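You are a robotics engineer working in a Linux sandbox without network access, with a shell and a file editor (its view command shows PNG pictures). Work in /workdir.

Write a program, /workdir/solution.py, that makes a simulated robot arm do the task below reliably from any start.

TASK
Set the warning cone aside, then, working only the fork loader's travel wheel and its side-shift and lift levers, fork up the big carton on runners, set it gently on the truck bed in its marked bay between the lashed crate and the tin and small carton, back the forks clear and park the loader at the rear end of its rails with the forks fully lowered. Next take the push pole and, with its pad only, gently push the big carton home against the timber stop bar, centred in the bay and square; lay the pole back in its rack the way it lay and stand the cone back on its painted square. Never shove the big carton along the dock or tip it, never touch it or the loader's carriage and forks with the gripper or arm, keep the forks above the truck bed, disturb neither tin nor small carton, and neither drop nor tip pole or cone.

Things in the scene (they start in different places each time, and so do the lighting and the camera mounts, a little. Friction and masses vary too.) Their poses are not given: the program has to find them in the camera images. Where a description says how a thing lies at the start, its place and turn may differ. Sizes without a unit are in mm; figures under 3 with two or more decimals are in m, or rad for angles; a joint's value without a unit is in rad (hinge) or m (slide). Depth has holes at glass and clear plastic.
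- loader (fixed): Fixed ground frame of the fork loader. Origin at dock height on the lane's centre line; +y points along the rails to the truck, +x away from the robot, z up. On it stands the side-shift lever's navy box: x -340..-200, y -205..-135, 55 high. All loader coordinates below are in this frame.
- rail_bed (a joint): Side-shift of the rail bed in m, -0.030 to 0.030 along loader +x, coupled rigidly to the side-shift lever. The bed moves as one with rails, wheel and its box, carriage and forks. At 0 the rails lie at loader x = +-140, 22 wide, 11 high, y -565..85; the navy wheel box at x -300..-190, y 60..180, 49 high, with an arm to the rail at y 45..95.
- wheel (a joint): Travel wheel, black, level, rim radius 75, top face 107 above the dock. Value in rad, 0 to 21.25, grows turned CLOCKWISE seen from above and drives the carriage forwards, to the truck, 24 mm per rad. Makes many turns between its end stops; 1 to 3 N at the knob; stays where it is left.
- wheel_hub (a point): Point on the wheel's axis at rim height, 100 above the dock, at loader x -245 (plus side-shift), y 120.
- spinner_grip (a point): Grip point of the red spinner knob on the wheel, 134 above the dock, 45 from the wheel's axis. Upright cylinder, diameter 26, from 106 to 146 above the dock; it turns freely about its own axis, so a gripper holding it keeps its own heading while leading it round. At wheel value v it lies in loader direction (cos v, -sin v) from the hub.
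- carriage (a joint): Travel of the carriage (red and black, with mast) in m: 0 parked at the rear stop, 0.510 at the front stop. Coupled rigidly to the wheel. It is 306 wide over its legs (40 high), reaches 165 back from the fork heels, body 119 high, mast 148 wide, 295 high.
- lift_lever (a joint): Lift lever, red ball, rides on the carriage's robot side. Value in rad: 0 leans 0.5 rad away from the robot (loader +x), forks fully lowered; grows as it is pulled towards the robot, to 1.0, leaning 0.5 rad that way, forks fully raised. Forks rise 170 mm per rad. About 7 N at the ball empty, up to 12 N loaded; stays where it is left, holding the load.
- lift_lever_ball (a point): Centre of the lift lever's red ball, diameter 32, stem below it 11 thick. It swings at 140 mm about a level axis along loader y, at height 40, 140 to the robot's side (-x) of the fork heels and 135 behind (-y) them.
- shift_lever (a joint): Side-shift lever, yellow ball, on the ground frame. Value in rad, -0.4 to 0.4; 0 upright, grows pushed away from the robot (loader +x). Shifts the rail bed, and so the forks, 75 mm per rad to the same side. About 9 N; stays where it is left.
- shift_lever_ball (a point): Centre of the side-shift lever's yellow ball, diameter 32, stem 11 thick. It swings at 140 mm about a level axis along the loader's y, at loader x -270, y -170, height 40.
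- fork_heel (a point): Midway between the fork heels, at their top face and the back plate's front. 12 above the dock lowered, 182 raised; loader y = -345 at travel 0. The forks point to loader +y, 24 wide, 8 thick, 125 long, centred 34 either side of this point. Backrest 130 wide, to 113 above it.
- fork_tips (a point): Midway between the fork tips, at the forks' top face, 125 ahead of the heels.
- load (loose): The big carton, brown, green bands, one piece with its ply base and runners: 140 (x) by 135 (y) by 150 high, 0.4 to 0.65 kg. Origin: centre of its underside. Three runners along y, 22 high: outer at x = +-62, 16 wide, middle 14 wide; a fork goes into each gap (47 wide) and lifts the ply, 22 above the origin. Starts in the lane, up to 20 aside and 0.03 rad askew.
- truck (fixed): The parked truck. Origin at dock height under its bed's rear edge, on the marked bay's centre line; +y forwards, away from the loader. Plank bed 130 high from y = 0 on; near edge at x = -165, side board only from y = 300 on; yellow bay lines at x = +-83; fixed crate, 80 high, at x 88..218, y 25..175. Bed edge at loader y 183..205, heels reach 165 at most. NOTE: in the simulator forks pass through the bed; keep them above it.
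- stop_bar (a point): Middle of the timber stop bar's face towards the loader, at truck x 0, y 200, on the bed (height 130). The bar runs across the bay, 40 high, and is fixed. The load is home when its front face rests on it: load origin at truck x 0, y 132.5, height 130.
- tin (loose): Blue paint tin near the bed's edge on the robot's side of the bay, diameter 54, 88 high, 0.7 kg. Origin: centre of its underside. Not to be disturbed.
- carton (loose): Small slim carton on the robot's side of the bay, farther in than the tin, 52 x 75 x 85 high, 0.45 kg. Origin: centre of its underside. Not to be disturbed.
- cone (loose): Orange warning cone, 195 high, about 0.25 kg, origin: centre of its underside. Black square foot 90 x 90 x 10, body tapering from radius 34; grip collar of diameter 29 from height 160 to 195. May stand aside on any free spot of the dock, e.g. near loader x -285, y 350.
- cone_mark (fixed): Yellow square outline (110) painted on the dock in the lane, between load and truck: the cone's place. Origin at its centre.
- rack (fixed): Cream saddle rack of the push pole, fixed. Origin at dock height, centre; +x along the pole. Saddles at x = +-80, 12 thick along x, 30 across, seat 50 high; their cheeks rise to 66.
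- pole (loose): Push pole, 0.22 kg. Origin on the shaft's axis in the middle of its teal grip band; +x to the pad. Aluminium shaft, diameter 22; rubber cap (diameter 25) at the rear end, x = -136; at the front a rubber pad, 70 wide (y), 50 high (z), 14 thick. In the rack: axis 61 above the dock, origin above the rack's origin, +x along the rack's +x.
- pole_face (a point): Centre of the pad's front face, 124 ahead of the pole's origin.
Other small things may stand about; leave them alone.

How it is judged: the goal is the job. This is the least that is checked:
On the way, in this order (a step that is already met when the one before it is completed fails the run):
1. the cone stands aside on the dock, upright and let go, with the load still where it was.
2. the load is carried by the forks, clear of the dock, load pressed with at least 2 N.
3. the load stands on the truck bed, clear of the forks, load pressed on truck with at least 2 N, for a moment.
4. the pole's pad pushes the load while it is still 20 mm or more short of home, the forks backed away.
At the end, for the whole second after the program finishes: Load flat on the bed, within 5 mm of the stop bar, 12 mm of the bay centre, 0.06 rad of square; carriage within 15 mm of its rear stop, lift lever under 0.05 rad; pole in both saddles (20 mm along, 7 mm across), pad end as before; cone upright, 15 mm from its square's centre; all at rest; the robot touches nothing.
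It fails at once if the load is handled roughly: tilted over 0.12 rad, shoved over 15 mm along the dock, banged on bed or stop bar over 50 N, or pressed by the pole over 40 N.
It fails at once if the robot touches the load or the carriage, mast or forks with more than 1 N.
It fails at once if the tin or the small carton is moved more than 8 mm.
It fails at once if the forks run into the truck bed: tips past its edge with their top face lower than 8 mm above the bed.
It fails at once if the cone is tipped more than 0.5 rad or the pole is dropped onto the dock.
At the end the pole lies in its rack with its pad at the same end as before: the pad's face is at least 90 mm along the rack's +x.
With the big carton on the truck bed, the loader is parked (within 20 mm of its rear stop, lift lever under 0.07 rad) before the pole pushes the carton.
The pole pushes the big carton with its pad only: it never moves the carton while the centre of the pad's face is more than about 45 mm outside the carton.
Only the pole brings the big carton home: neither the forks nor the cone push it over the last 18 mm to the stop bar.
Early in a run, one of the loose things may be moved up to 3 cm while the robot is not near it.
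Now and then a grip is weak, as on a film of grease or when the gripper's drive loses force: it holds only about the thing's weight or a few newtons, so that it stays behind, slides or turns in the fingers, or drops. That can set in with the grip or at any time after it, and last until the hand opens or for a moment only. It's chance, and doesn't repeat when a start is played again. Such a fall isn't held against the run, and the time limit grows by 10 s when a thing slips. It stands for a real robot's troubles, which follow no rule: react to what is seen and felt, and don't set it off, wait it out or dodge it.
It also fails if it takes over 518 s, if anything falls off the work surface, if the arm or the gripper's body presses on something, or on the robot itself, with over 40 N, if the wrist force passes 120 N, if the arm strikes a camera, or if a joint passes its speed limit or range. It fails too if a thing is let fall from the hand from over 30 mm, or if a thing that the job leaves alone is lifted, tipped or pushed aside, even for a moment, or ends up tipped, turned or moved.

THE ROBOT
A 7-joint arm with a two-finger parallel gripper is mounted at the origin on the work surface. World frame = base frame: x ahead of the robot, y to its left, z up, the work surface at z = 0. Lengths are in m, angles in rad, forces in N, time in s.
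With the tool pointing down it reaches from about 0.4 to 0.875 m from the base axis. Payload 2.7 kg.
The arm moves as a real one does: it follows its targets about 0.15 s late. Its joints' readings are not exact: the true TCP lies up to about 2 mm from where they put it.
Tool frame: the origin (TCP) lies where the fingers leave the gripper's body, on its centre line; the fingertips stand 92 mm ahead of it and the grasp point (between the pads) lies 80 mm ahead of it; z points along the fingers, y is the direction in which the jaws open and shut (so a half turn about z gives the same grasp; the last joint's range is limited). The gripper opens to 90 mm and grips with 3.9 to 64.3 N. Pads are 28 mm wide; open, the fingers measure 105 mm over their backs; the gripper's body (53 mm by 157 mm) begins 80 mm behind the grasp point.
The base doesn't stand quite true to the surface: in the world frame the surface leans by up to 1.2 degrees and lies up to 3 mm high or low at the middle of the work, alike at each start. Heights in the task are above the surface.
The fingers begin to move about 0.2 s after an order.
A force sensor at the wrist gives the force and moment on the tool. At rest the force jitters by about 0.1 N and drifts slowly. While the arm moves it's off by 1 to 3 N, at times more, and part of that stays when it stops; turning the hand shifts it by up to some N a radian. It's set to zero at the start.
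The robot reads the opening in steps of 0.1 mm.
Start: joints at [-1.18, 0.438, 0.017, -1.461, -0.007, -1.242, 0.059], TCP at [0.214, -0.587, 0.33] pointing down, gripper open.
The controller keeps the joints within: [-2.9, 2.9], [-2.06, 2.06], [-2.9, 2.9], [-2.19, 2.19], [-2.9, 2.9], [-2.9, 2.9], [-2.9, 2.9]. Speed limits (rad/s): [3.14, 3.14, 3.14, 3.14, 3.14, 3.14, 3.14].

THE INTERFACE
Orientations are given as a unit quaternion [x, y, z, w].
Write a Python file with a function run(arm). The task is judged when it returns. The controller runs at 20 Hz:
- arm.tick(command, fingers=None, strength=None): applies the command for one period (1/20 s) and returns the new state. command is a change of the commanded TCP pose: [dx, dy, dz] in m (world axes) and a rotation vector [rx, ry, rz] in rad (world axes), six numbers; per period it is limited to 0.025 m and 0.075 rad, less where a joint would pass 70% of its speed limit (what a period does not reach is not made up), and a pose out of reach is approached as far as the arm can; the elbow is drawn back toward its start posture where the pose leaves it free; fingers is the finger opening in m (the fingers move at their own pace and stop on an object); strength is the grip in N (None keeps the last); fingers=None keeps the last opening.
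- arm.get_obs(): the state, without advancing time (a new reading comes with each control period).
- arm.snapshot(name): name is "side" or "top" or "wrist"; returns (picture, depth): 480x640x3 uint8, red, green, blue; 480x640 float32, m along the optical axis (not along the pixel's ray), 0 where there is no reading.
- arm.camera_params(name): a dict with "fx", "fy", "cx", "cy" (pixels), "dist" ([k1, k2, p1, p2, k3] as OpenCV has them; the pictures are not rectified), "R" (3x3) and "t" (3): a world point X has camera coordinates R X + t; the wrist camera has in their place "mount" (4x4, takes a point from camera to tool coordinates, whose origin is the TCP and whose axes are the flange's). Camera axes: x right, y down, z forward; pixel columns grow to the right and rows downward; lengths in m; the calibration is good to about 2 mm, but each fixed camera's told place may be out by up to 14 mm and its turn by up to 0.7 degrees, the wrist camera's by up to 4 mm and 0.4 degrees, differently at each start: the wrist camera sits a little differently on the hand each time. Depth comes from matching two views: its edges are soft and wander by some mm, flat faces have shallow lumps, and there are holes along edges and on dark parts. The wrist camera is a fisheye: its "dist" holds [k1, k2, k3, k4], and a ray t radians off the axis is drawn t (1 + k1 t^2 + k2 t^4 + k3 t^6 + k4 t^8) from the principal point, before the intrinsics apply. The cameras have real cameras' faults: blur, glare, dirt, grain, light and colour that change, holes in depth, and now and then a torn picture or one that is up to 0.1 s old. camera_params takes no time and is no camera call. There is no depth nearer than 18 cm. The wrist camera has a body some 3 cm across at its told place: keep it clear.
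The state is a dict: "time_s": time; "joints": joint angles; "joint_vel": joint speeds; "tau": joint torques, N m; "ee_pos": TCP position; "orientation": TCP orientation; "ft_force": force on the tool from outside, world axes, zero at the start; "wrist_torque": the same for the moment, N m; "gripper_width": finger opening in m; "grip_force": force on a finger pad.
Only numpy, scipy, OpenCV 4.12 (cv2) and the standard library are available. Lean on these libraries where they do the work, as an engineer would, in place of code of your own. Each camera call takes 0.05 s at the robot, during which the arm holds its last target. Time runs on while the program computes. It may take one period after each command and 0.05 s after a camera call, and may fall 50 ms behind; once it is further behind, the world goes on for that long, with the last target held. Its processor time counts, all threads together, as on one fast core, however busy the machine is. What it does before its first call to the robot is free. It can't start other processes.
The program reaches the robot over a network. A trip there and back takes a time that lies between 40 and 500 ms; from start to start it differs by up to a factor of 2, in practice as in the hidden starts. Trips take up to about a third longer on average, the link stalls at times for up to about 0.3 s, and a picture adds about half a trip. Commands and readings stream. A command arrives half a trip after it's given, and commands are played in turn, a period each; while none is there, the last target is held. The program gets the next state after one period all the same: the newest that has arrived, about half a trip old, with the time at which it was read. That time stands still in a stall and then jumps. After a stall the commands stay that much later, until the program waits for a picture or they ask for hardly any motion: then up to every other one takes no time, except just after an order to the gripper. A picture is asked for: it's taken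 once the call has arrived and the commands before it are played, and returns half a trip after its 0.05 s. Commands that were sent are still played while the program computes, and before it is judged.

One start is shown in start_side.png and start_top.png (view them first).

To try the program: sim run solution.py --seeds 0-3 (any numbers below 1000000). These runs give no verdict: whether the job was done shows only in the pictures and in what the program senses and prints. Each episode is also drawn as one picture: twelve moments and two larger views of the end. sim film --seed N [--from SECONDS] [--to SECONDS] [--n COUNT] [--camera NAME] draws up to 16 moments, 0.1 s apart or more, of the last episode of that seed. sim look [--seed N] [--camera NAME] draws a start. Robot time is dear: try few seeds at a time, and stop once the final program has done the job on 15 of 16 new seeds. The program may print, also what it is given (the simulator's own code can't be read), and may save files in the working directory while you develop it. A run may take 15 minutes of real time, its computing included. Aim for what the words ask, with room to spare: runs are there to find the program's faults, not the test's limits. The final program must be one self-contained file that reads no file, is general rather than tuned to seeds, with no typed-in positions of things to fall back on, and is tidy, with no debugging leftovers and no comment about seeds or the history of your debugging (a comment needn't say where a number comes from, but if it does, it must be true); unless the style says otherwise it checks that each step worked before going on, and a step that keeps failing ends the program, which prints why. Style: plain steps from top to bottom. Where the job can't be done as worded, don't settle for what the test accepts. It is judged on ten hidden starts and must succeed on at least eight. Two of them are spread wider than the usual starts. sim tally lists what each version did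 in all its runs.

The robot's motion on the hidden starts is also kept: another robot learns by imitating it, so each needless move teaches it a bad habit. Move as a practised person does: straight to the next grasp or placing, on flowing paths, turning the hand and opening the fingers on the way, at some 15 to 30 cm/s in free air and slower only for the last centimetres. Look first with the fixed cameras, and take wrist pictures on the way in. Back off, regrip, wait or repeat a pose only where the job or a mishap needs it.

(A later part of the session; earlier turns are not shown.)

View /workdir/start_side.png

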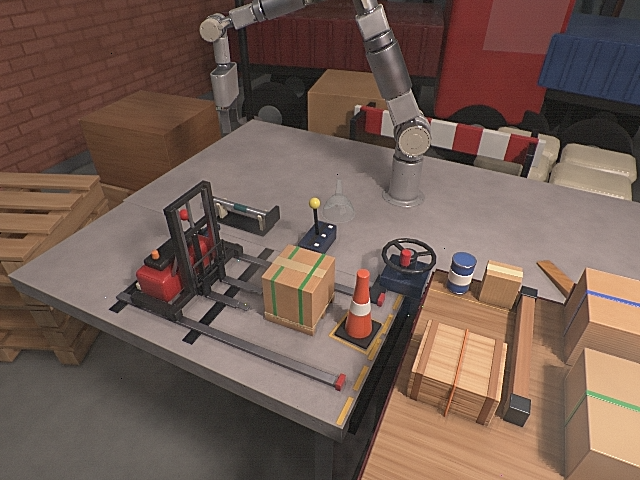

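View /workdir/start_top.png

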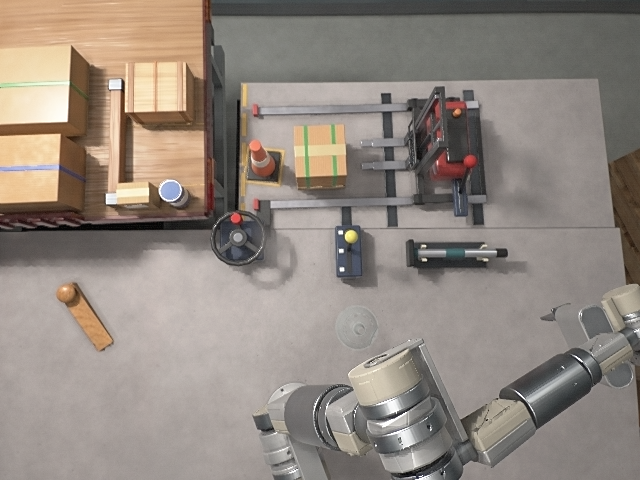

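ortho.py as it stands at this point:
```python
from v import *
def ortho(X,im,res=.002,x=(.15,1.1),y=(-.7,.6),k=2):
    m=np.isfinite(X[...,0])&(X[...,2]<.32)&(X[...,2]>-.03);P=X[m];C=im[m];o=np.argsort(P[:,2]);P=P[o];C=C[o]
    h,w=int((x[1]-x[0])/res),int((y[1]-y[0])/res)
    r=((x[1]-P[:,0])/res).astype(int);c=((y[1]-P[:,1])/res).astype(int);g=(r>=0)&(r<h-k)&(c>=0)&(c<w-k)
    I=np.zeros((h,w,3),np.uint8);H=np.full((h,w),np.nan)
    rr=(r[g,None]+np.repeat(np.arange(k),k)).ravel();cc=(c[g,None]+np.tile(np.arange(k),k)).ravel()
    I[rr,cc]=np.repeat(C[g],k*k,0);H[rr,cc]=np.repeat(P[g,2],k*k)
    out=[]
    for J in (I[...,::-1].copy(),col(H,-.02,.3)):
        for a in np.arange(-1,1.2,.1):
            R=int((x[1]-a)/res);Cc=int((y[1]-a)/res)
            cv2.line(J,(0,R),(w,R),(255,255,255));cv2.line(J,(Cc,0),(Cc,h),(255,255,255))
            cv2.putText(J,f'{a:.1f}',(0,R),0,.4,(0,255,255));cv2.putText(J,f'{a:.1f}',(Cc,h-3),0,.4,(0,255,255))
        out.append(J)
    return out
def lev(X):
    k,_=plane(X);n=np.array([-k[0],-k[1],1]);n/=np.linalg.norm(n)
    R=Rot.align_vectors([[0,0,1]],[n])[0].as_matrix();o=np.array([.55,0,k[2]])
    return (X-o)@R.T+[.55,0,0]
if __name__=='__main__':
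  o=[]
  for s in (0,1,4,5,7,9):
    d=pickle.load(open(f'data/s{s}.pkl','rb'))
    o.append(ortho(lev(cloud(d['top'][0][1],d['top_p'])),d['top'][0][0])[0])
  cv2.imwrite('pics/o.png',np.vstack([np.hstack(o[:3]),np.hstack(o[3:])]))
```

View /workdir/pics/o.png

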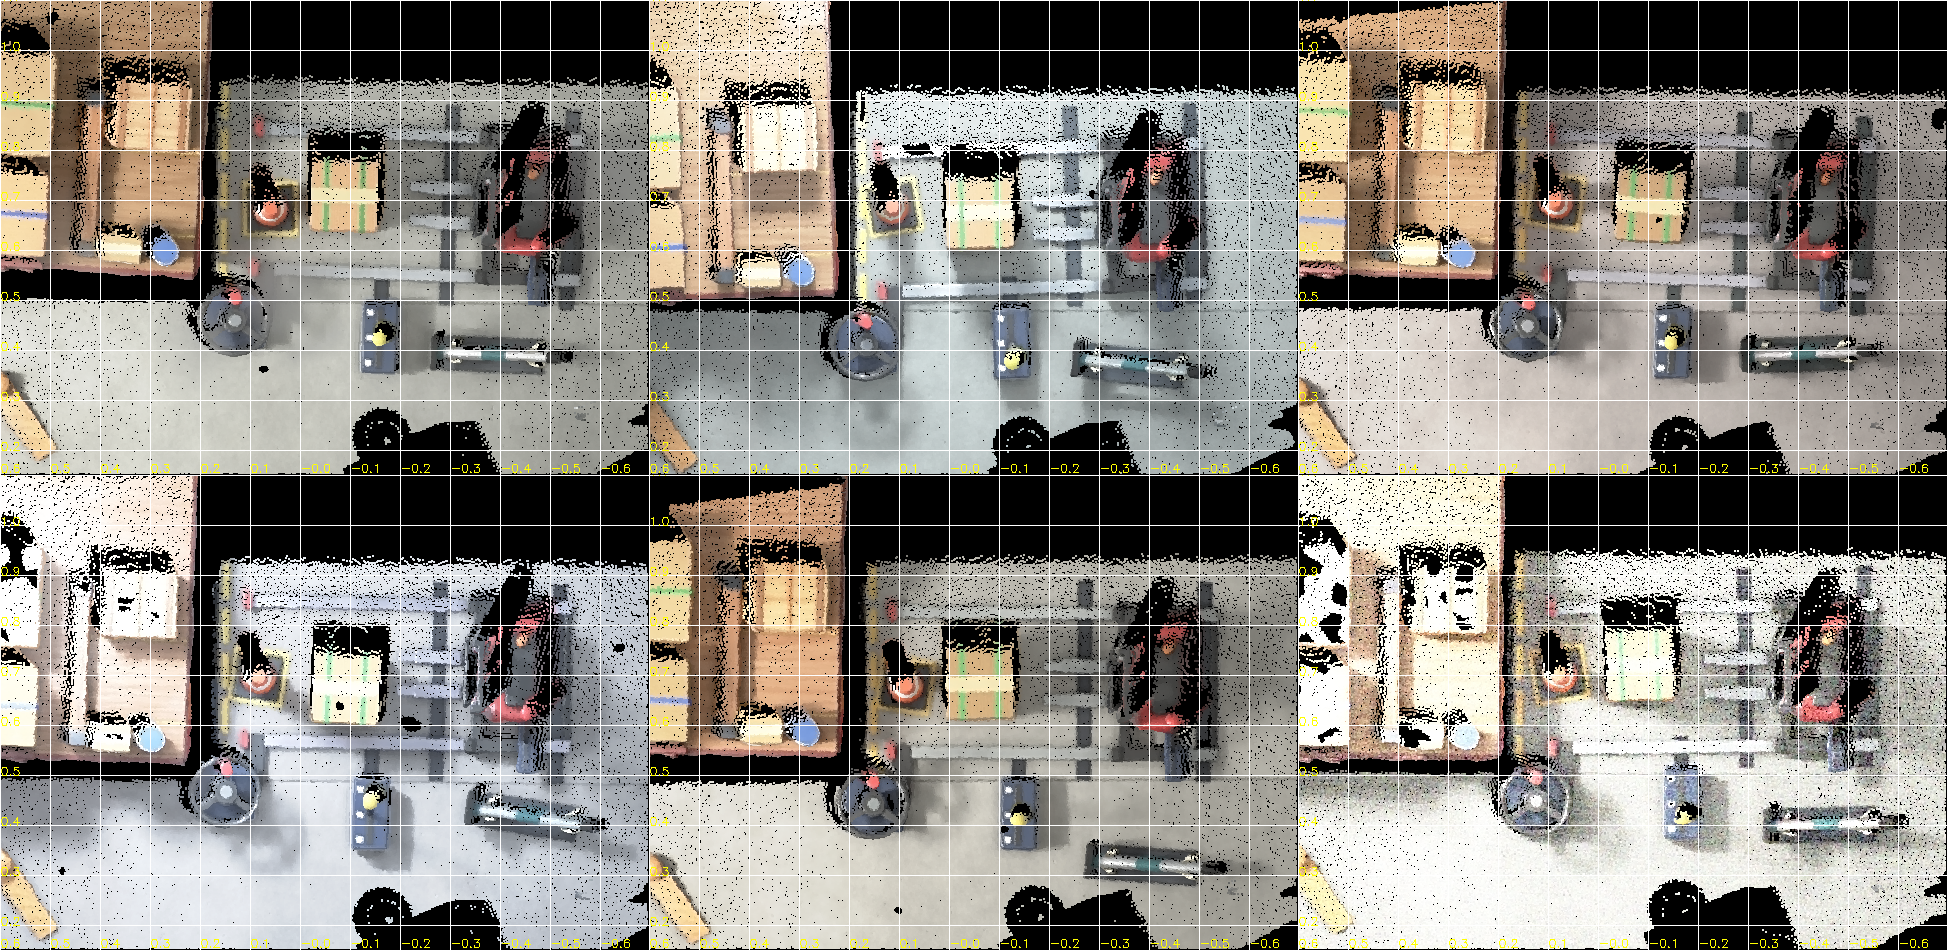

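```bash
cd /workdir; cat > ex1.py <<'E'
import numpy as np, pickle
from scipy.spatial.transform import Rotation as Rot
def run(arm):
    o=arm.get_obs();p=o['ee_pos'].copy();R=Rot.from_quat(o['orientation']);log=[];pics=[]
    def go(q,yaw,T):
        nonlocal p,R
        R1=Rot.from_euler('z',yaw)*Rot.from_euler('x',np.pi);p0,R0=p.copy(),R;w=(R1*R0.inv()).as_rotvec()
        for t in list(np.linspace(0,1,int(T*20)+1)[1:])+[1]*16:
            s=t*t*(3-2*t);pn=p0+(np.array(q)-p0)*s;Rn=Rot.from_rotvec(w*s)*R0
            o=arm.tick(np.r_[pn-p,(Rn*R.inv()).as_rotvec()]);p,R=pn,Rn;log.append((p,R.as_quat(),o))
        im=arm.snapshot('wrist');pics.append((im,arm.get_obs()));print(q,np.round(arm.get_obs()['ee_pos']-q,4),np.round(arm.get_obs()['joints'],2),np.round(arm.get_obs()['ft_force'],2))
    h=np.pi/2
    go([.40,-.42,.33],h,3.5)
    go([.42,-.19,.34],h,1.5)
    go([.66,.05,.36],h,2)
    go([.48,.10,.30],h,1.5)
    go([.47,-.05,.42],h,1.5)
    go([.62,-.48,.44],h,2.5)
    go([.40,-.40,.42],h,1.5)
    go([.39,-.40,.23],h,1.5)
    for w in (.03,.0,.09):
        for i in range(30):
            o=arm.tick(np.zeros(6),fingers=w,strength=20);log.append((p,R.as_quat(),o))
        pics.append((arm.snapshot('wrist'),arm.get_obs()))
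    pickle.dump((log,pics,arm.camera_params('wrist')),open('data/ex1.pkl','wb'))
E
sim run ex1.py --seeds 0
cat > a1.py <<'E'
from ortho import *
log,pics,cp=pickle.load(open('data/ex1.pkl','rb'))
np.set_printoptions(precision=4,suppress=True,linewidth=200)
T=[]
for (im,dep),o in pics[:9]:
    X=cloud(dep,cp,o);k,sd=plane(X);c=o['ee_pos']+[0,.076,0];print(k,sd,c,'z under cam',k@[c[0]-.55,c[1],1])
    T.append(np.vstack([im[:340,:,::-1],col(lev(X)[...,2],-.02,.3)[:340]]))
cv2.imwrite('pics/w.png',np.vstack([np.hstack(T[i:i+3]) for i in (0,3,6)]))
for p,q,o in log[86:135:2]+log[-92:-20:2]:print(o['time_s'],p,o['ee_pos']-p,o['ft_force'],o['gripper_width'],o['grip_force'])
E
python3 a1.py
```

View /workdir/pics/w.png

```text
seed 0: ran (36.37 s)
  peaks (forces smoothed over 0.04 s; joint_speed as a share of its limit): {'wrist_N': 0.82, 'joint_speed': 0.31}
  printed:
    [0.4, -0.42, 0.33] [ 0.     -0.0003  0.0009] [-0.93  0.33  0.23 -1.62 -0.08 -1.2  -2.26] [ -4.02 -10.51  -0.05]
    [0.42, -0.19, 0.34] [ 0.     -0.0002  0.0009] [-0.46  0.11  0.12 -1.88 -0.01 -1.16 -1.91] [-3.80e+00 -1.02e+01 -1.00e-02]
    [0.66, 0.05, 0.36] [ 0.     -0.0003  0.0009] [ 0.02  0.47  0.17 -1.33 -0.08 -1.34 -1.39] [ -4.1  -10.35  -0.26]
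    [0.48, 0.1, 0.3] [-0.0013 -0.0006  0.0015] [ 0.25  0.21  0.03 -1.86 -0.   -1.08 -1.29] [ -3.85 -10.54  -0.03]
    [0.47, -0.05, 0.42] [ 0.0002 -0.0002  0.0012] [ 0.05  0.11 -0.1  -1.68  0.01 -1.35 -1.62] [ -4.27 -10.57  -0.26]
    [0.62, -0.48, 0.44] [ 0.0006 -0.0008 -0.0011] [-0.65  0.78  0.08 -0.63 -0.06 -1.73 -2.17] [ -4.   -10.28   0.07]
    [0.4, -0.4, 0.42] [-0.0002 -0.0003  0.0009] [-0.7   0.29 -0.03 -1.47  0.01 -1.39 -2.31] [ -3.92 -10.37  -0.11]
    [0.39, -0.4, 0.23] [-0.0003 -0.0005  0.0011] [-0.71  0.42 -0.04 -1.75  0.02 -0.97 -2.33] [ -4.01 -10.26  -0.  ]
seed 0 drawn, picture: /workdir/pics/film_15_0.png
1 run
[ 0.0163 -0.0006  0.0045] 0.0013560969535580465 [ 0.4    -0.3443  0.3309] z under cam 0.0022382122049564475
[0.0146 0.0001 0.0038] 0.0012331198785138255 [ 0.42   -0.1142  0.3409] z under cam 0.0018894982016520445
[ 0.0118 -0.0001  0.0041] 0.001198235225894202 [0.66   0.1257 0.3609] z under cam 0.0054205774490282185
[ 0.0125 -0.0005  0.0036] 0.001035120401060517 [0.4787 0.1754 0.3015] z under cam 0.0025765650507751435
[0.0135 0.0007 0.0038] 0.0013190950087118847 [0.4702 0.0258 0.4212] z under cam 0.0027050618097612146
[ 0.0133 -0.0001  0.0045] 0.0016413015074871263 [ 0.6206 -0.4048  0.4389] z under cam 0.005494469390676739
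[ 0.0178 -0.0002  0.0049] 0.0014994679153954088 [ 0.3998 -0.3243  0.4209] z under cam 0.0023009954351875376
[ 0.0164 -0.0034  0.004 ] 0.0012502478769986624 [ 0.3897 -0.3245  0.2311] z under cam 0.0025169896375768983
[ 0.0164 -0.0025  0.0042] 0.0011728405919363227 [ 0.3899 -0.3237  0.2299] z under cam 0.002394971970063113
4.9083 [ 0.4001 -0.4193  0.33  ] [-0.     -0.001   0.0009] [ -3.9555 -10.4277  -0.0654] 0.089535 0.0
5.0083 [ 0.4006 -0.4136  0.3303] [-0.0005 -0.0067  0.0006] [ -4.0528 -10.4439  -0.0465] 0.089535 0.0
5.0833 [ 0.4015 -0.403   0.3307] [-0.0015 -0.0173  0.0002] [ -4.0577 -10.4293  -0.0025] 0.089535 0.0
5.2167 [ 0.4028 -0.3883  0.3314] [-0.0027 -0.032  -0.0005] [ -4.0792 -10.4685   0.0227] 0.089535 0.0
5.3083 [ 0.4043 -0.3703  0.3322] [-0.0043 -0.05   -0.0013] [ -4.0877 -10.4433  -0.0675] 0.089535 0.0
5.4083 [ 0.4061 -0.3499  0.333 ] [-0.0061 -0.0704 -0.0022] [ -4.1836 -10.503   -0.0623] 0.089535 0.0
5.5167 [ 0.408  -0.3279  0.334 ] [-0.0074 -0.0914 -0.0032] [ -4.6886 -10.6627   0.159 ] 0.089535 0.0
5.6 [ 0.41  -0.305  0.335] [-0.0074 -0.1116 -0.0046] [ -3.9007 -11.2588   0.1593] 0.089535 0.0
5.6667 [ 0.412  -0.2821  0.336 ] [-0.0088 -0.1286 -0.0062] [ -3.3818 -11.0678   0.2529] 0.089535 0.0
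5.8167 [ 0.4139 -0.2601  0.337 ] [-0.0099 -0.129  -0.0062] [ -3.9802 -11.1446   0.1676] 0.089535 0.0
5.9167 [ 0.4157 -0.2397  0.3378] [-0.0104 -0.131  -0.0054] [ -3.6729 -11.0806   0.3795] 0.089535 0.0
5.9917 [ 0.4172 -0.2217  0.3386] [-0.0108 -0.1337 -0.005 ] [ -3.3995 -10.1903   0.2772] 0.089535 0.0
6.0917 [ 0.4185 -0.207   0.3393] [-0.0102 -0.1269 -0.0043] [ -3.6903 -10.2671  -0.0874] 0.089535 0.0
6.1667 [ 0.4194 -0.1964  0.3397] [-0.0097 -0.1206 -0.004 ] [ -4.3034 -10.8544   0.4139] 0.089535 0.0
6.3 [ 0.4199 -0.1907  0.34  ] [-0.0079 -0.097  -0.0028] [ -4.6351 -11.0749   0.0633] 0.089535 0.0
6.4083 [ 0.42 -0.19  0.34] [-0.0066 -0.0752 -0.0018] [ -4.1434 -10.4126  -0.1015] 0.089535 0.0
6.5083 [ 0.42 -0.19  0.34] [-0.0054 -0.0555 -0.0009] [ -5.0089 -10.5748  -0.2724] 0.089535 0.0
6.6083 [ 0.42 -0.19  0.34] [-0.0044 -0.0383 -0.0001] [ -4.2977 -10.3465  -0.0962] 0.089535 0.0
6.7083 [ 0.42 -0.19  0.34] [-0.0032 -0.0236  0.0005] [ -3.4451 -10.1545   0.4522] 0.089535 0.0
6.8167 [ 0.42 -0.19  0.34] [-0.0017 -0.0108  0.0009] [ -3.9251 -10.3201  -0.1553] 0.089535 0.0
6.9167 [ 0.42 -0.19  0.34] [ 0.0001 -0.0025  0.001 ] [ -4.4853 -10.0673   0.3777] 0.089535 0.0
7.0 [ 0.42 -0.19  0.34] [0.0014 0.0011 0.001 ] [-3.7075 -9.8235 -0.1626] 0.089535 0.0
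7.1 [ 0.42 -0.19  0.34] [0.0006 0.0012 0.001 ] [ -4.0065 -10.2465   0.0706] 0.089535 0.0
7.9667 [ 0.4204 -0.1896  0.34  ] [-0.0004 -0.0007  0.0008] [ -3.8387 -10.295   -0.0813] 0.089535 0.0
8.075 [ 0.4238 -0.1862  0.3403] [-0.0037 -0.0041  0.0006] [ -3.7332 -10.1855  -0.0497] 0.089535 0.0
27.2917 [ 0.39 -0.4   0.23] [ 0.0004 -0.0002  0.0013] [ -3.8021 -10.274   -0.0289] 0.089535 0.0
28.1417 [ 0.39 -0.4   0.23] [-0.0003 -0.0005  0.0011] [ -4.0162 -10.2445   0.0252] 0.089535 0.0
28.2417 [ 0.39 -0.4   0.23] [-0.0003 -0.0005  0.001 ] [ -3.9822 -10.4187   0.0536] 0.089535 0.0
28.3417 [ 0.39 -0.4   0.23] [-0.0003 -0.0005  0.0006] [ -3.9812 -10.2222   0.1666] 0.089535 0.0
28.4167 [ 0.39 -0.4   0.23] [-0.0003 -0.0005  0.0005] [ -4.0364 -10.2295   0.2194] 0.089535 0.0
28.4167 [ 0.39 -0.4   0.23] [-0.0003 -0.0005  0.0005] [ -4.0364 -10.2295   0.2194] 0.089535 0.0
28.4167 [ 0.39 -0.4   0.23] [-0.0003 -0.0005  0.0005] [ -4.0364 -10.2295   0.2194] 0.089535 0.0
28.7417 [ 0.39 -0.4   0.23] [-0.0003 -0.0005  0.0005] [ -3.9351 -10.3634   0.1173] 0.089535 0.0
28.825 [ 0.39 -0.4   0.23] [-0.0003 -0.0005  0.0005] [ -4.0022 -10.2882   0.1097] 0.08474100000000001 0.0
28.95 [ 0.39 -0.4   0.23] [-0.0003 -0.0005  0.0005] [ -3.87  -10.326   0.099] 0.07078200000000001 0.0
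29.0333 [ 0.39 -0.4   0.23] [-0.0003 -0.0005  0.0005] [ -3.9095 -10.3794   0.1696] 0.060771000000000006 0.0
29.1167 [ 0.39 -0.4   0.23] [-0.0003 -0.0005  0.0005] [ -3.8496 -10.3492   0.1399] 0.050760000000000007 0.0
29.225 [ 0.39 -0.4   0.23] [-0.0003 -0.0005  0.0005] [ -4.0166 -10.4481   0.0793] 0.037788 0.0
29.325 [ 0.39 -0.4   0.23] [-0.0005 -0.0006  0.0005] [ -3.8605 -10.4695   0.289 ] 0.031020000000000002 0.0
29.4417 [ 0.39 -0.4   0.23] [-0.0008 -0.0009  0.0005] [ -3.9724 -10.3408   0.0186] 0.030033000000000004 0.0
29.5333 [ 0.39 -0.4   0.23] [-0.0008 -0.001   0.0005] [ -4.0075 -10.2643  -0.0183] 0.030033000000000004 0.0
30.4 [ 0.39 -0.4   0.23] [-0.0001  0.0002 -0.0001] [ -3.9516 -10.3024   0.1411] 0.030033000000000004 0.0
30.4917 [ 0.39 -0.4   0.23] [-0.      0.0003 -0.0001] [ -3.8277 -10.1336   0.1692] 0.030033000000000004 0.0
30.5833 [ 0.39 -0.4   0.23] [-0.0002  0.0001 -0.    ] [ -4.0438 -10.4601   0.0445] 0.030033000000000004 0.0
30.6667 [ 0.39 -0.4   0.23] [-0.0002  0.0001 -0.    ] [ -3.9689 -10.4323   0.1476] 0.030033000000000004 0.0
30.7667 [ 0.39 -0.4   0.23] [-0.0002  0.0001 -0.    ] [ -4.0132 -10.4546   0.1399] 0.030033000000000004 0.0
30.9 [ 0.39 -0.4   0.23] [-0.0002  0.0001 -0.    ] [ -3.9673 -10.4048   0.1446] 0.030033000000000004 0.0
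30.9917 [ 0.39 -0.4   0.23] [-0.0002  0.0001 -0.    ] [ -3.9514 -10.4244   0.1973] 0.030033000000000004 0.0
31.0833 [ 0.39 -0.4   0.23] [-0.0003 -0.     -0.    ] [ -4.0396 -10.4067   0.1121] 0.023406000000000003 0.0
31.1333 [ 0.39 -0.4   0.23] [-0.0005 -0.0002  0.    ] [ -4.0345 -10.4519   0.1627] 0.017907000000000003 0.0
31.2583 [ 0.39 -0.4   0.23] [-0.0006 -0.0003  0.0001] [ -3.97   -10.1905  -0.049 ] 0.0036660000000000004 0.0
31.3833 [ 0.39 -0.4   0.23] [-0.0006 -0.0003  0.0007] [ -3.9155 -10.2873   0.085 ] 0.00042300000000000004 0.0
31.475 [ 0.39 -0.4   0.23] [-0.0006 -0.0004  0.0008] [ -3.8786 -10.3372   0.0925] 0.00042300000000000004 0.0
31.5583 [ 0.39 -0.4   0.23] [-0.0007 -0.0005  0.0009] [ -4.0462 -10.3892   0.1384] 0.00042300000000000004 0.0
31.6833 [ 0.39 -0.4   0.23] [-0.0001 -0.0001  0.0008] [ -3.9092 -10.3096   0.1234] 0.00042300000000000004 0.0
31.7583 [ 0.39 -0.4   0.23] [-0.0001 -0.0001  0.0008] [ -4.0044 -10.3044   0.1039] 0.00042300000000000004 0.0
32.6083 [ 0.39 -0.4   0.23] [-0.0001 -0.0001  0.0008] [ -3.8999 -10.3402   0.1712] 0.00042300000000000004 0.0
32.725 [ 0.39 -0.4   0.23] [-0.0001 -0.      0.0008] [ -3.9323 -10.3384   0.1903] 0.00042300000000000004 0.0
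32.8417 [ 0.39 -0.4   0.23] [-0.0001 -0.      0.0008] [ -3.8966 -10.2983   0.0815] 0.00042300000000000004 0.0
32.95 [ 0.39 -0.4   0.23] [-0.0001 -0.0001  0.0008] [ -3.866  -10.331    0.0993] 0.00042300000000000004 0.0
32.9833 [ 0.39 -0.4   0.23] [-0.0001 -0.0001  0.0008] [ -3.9759 -10.3153   0.1663] 0.00042300000000000004 0.0
```

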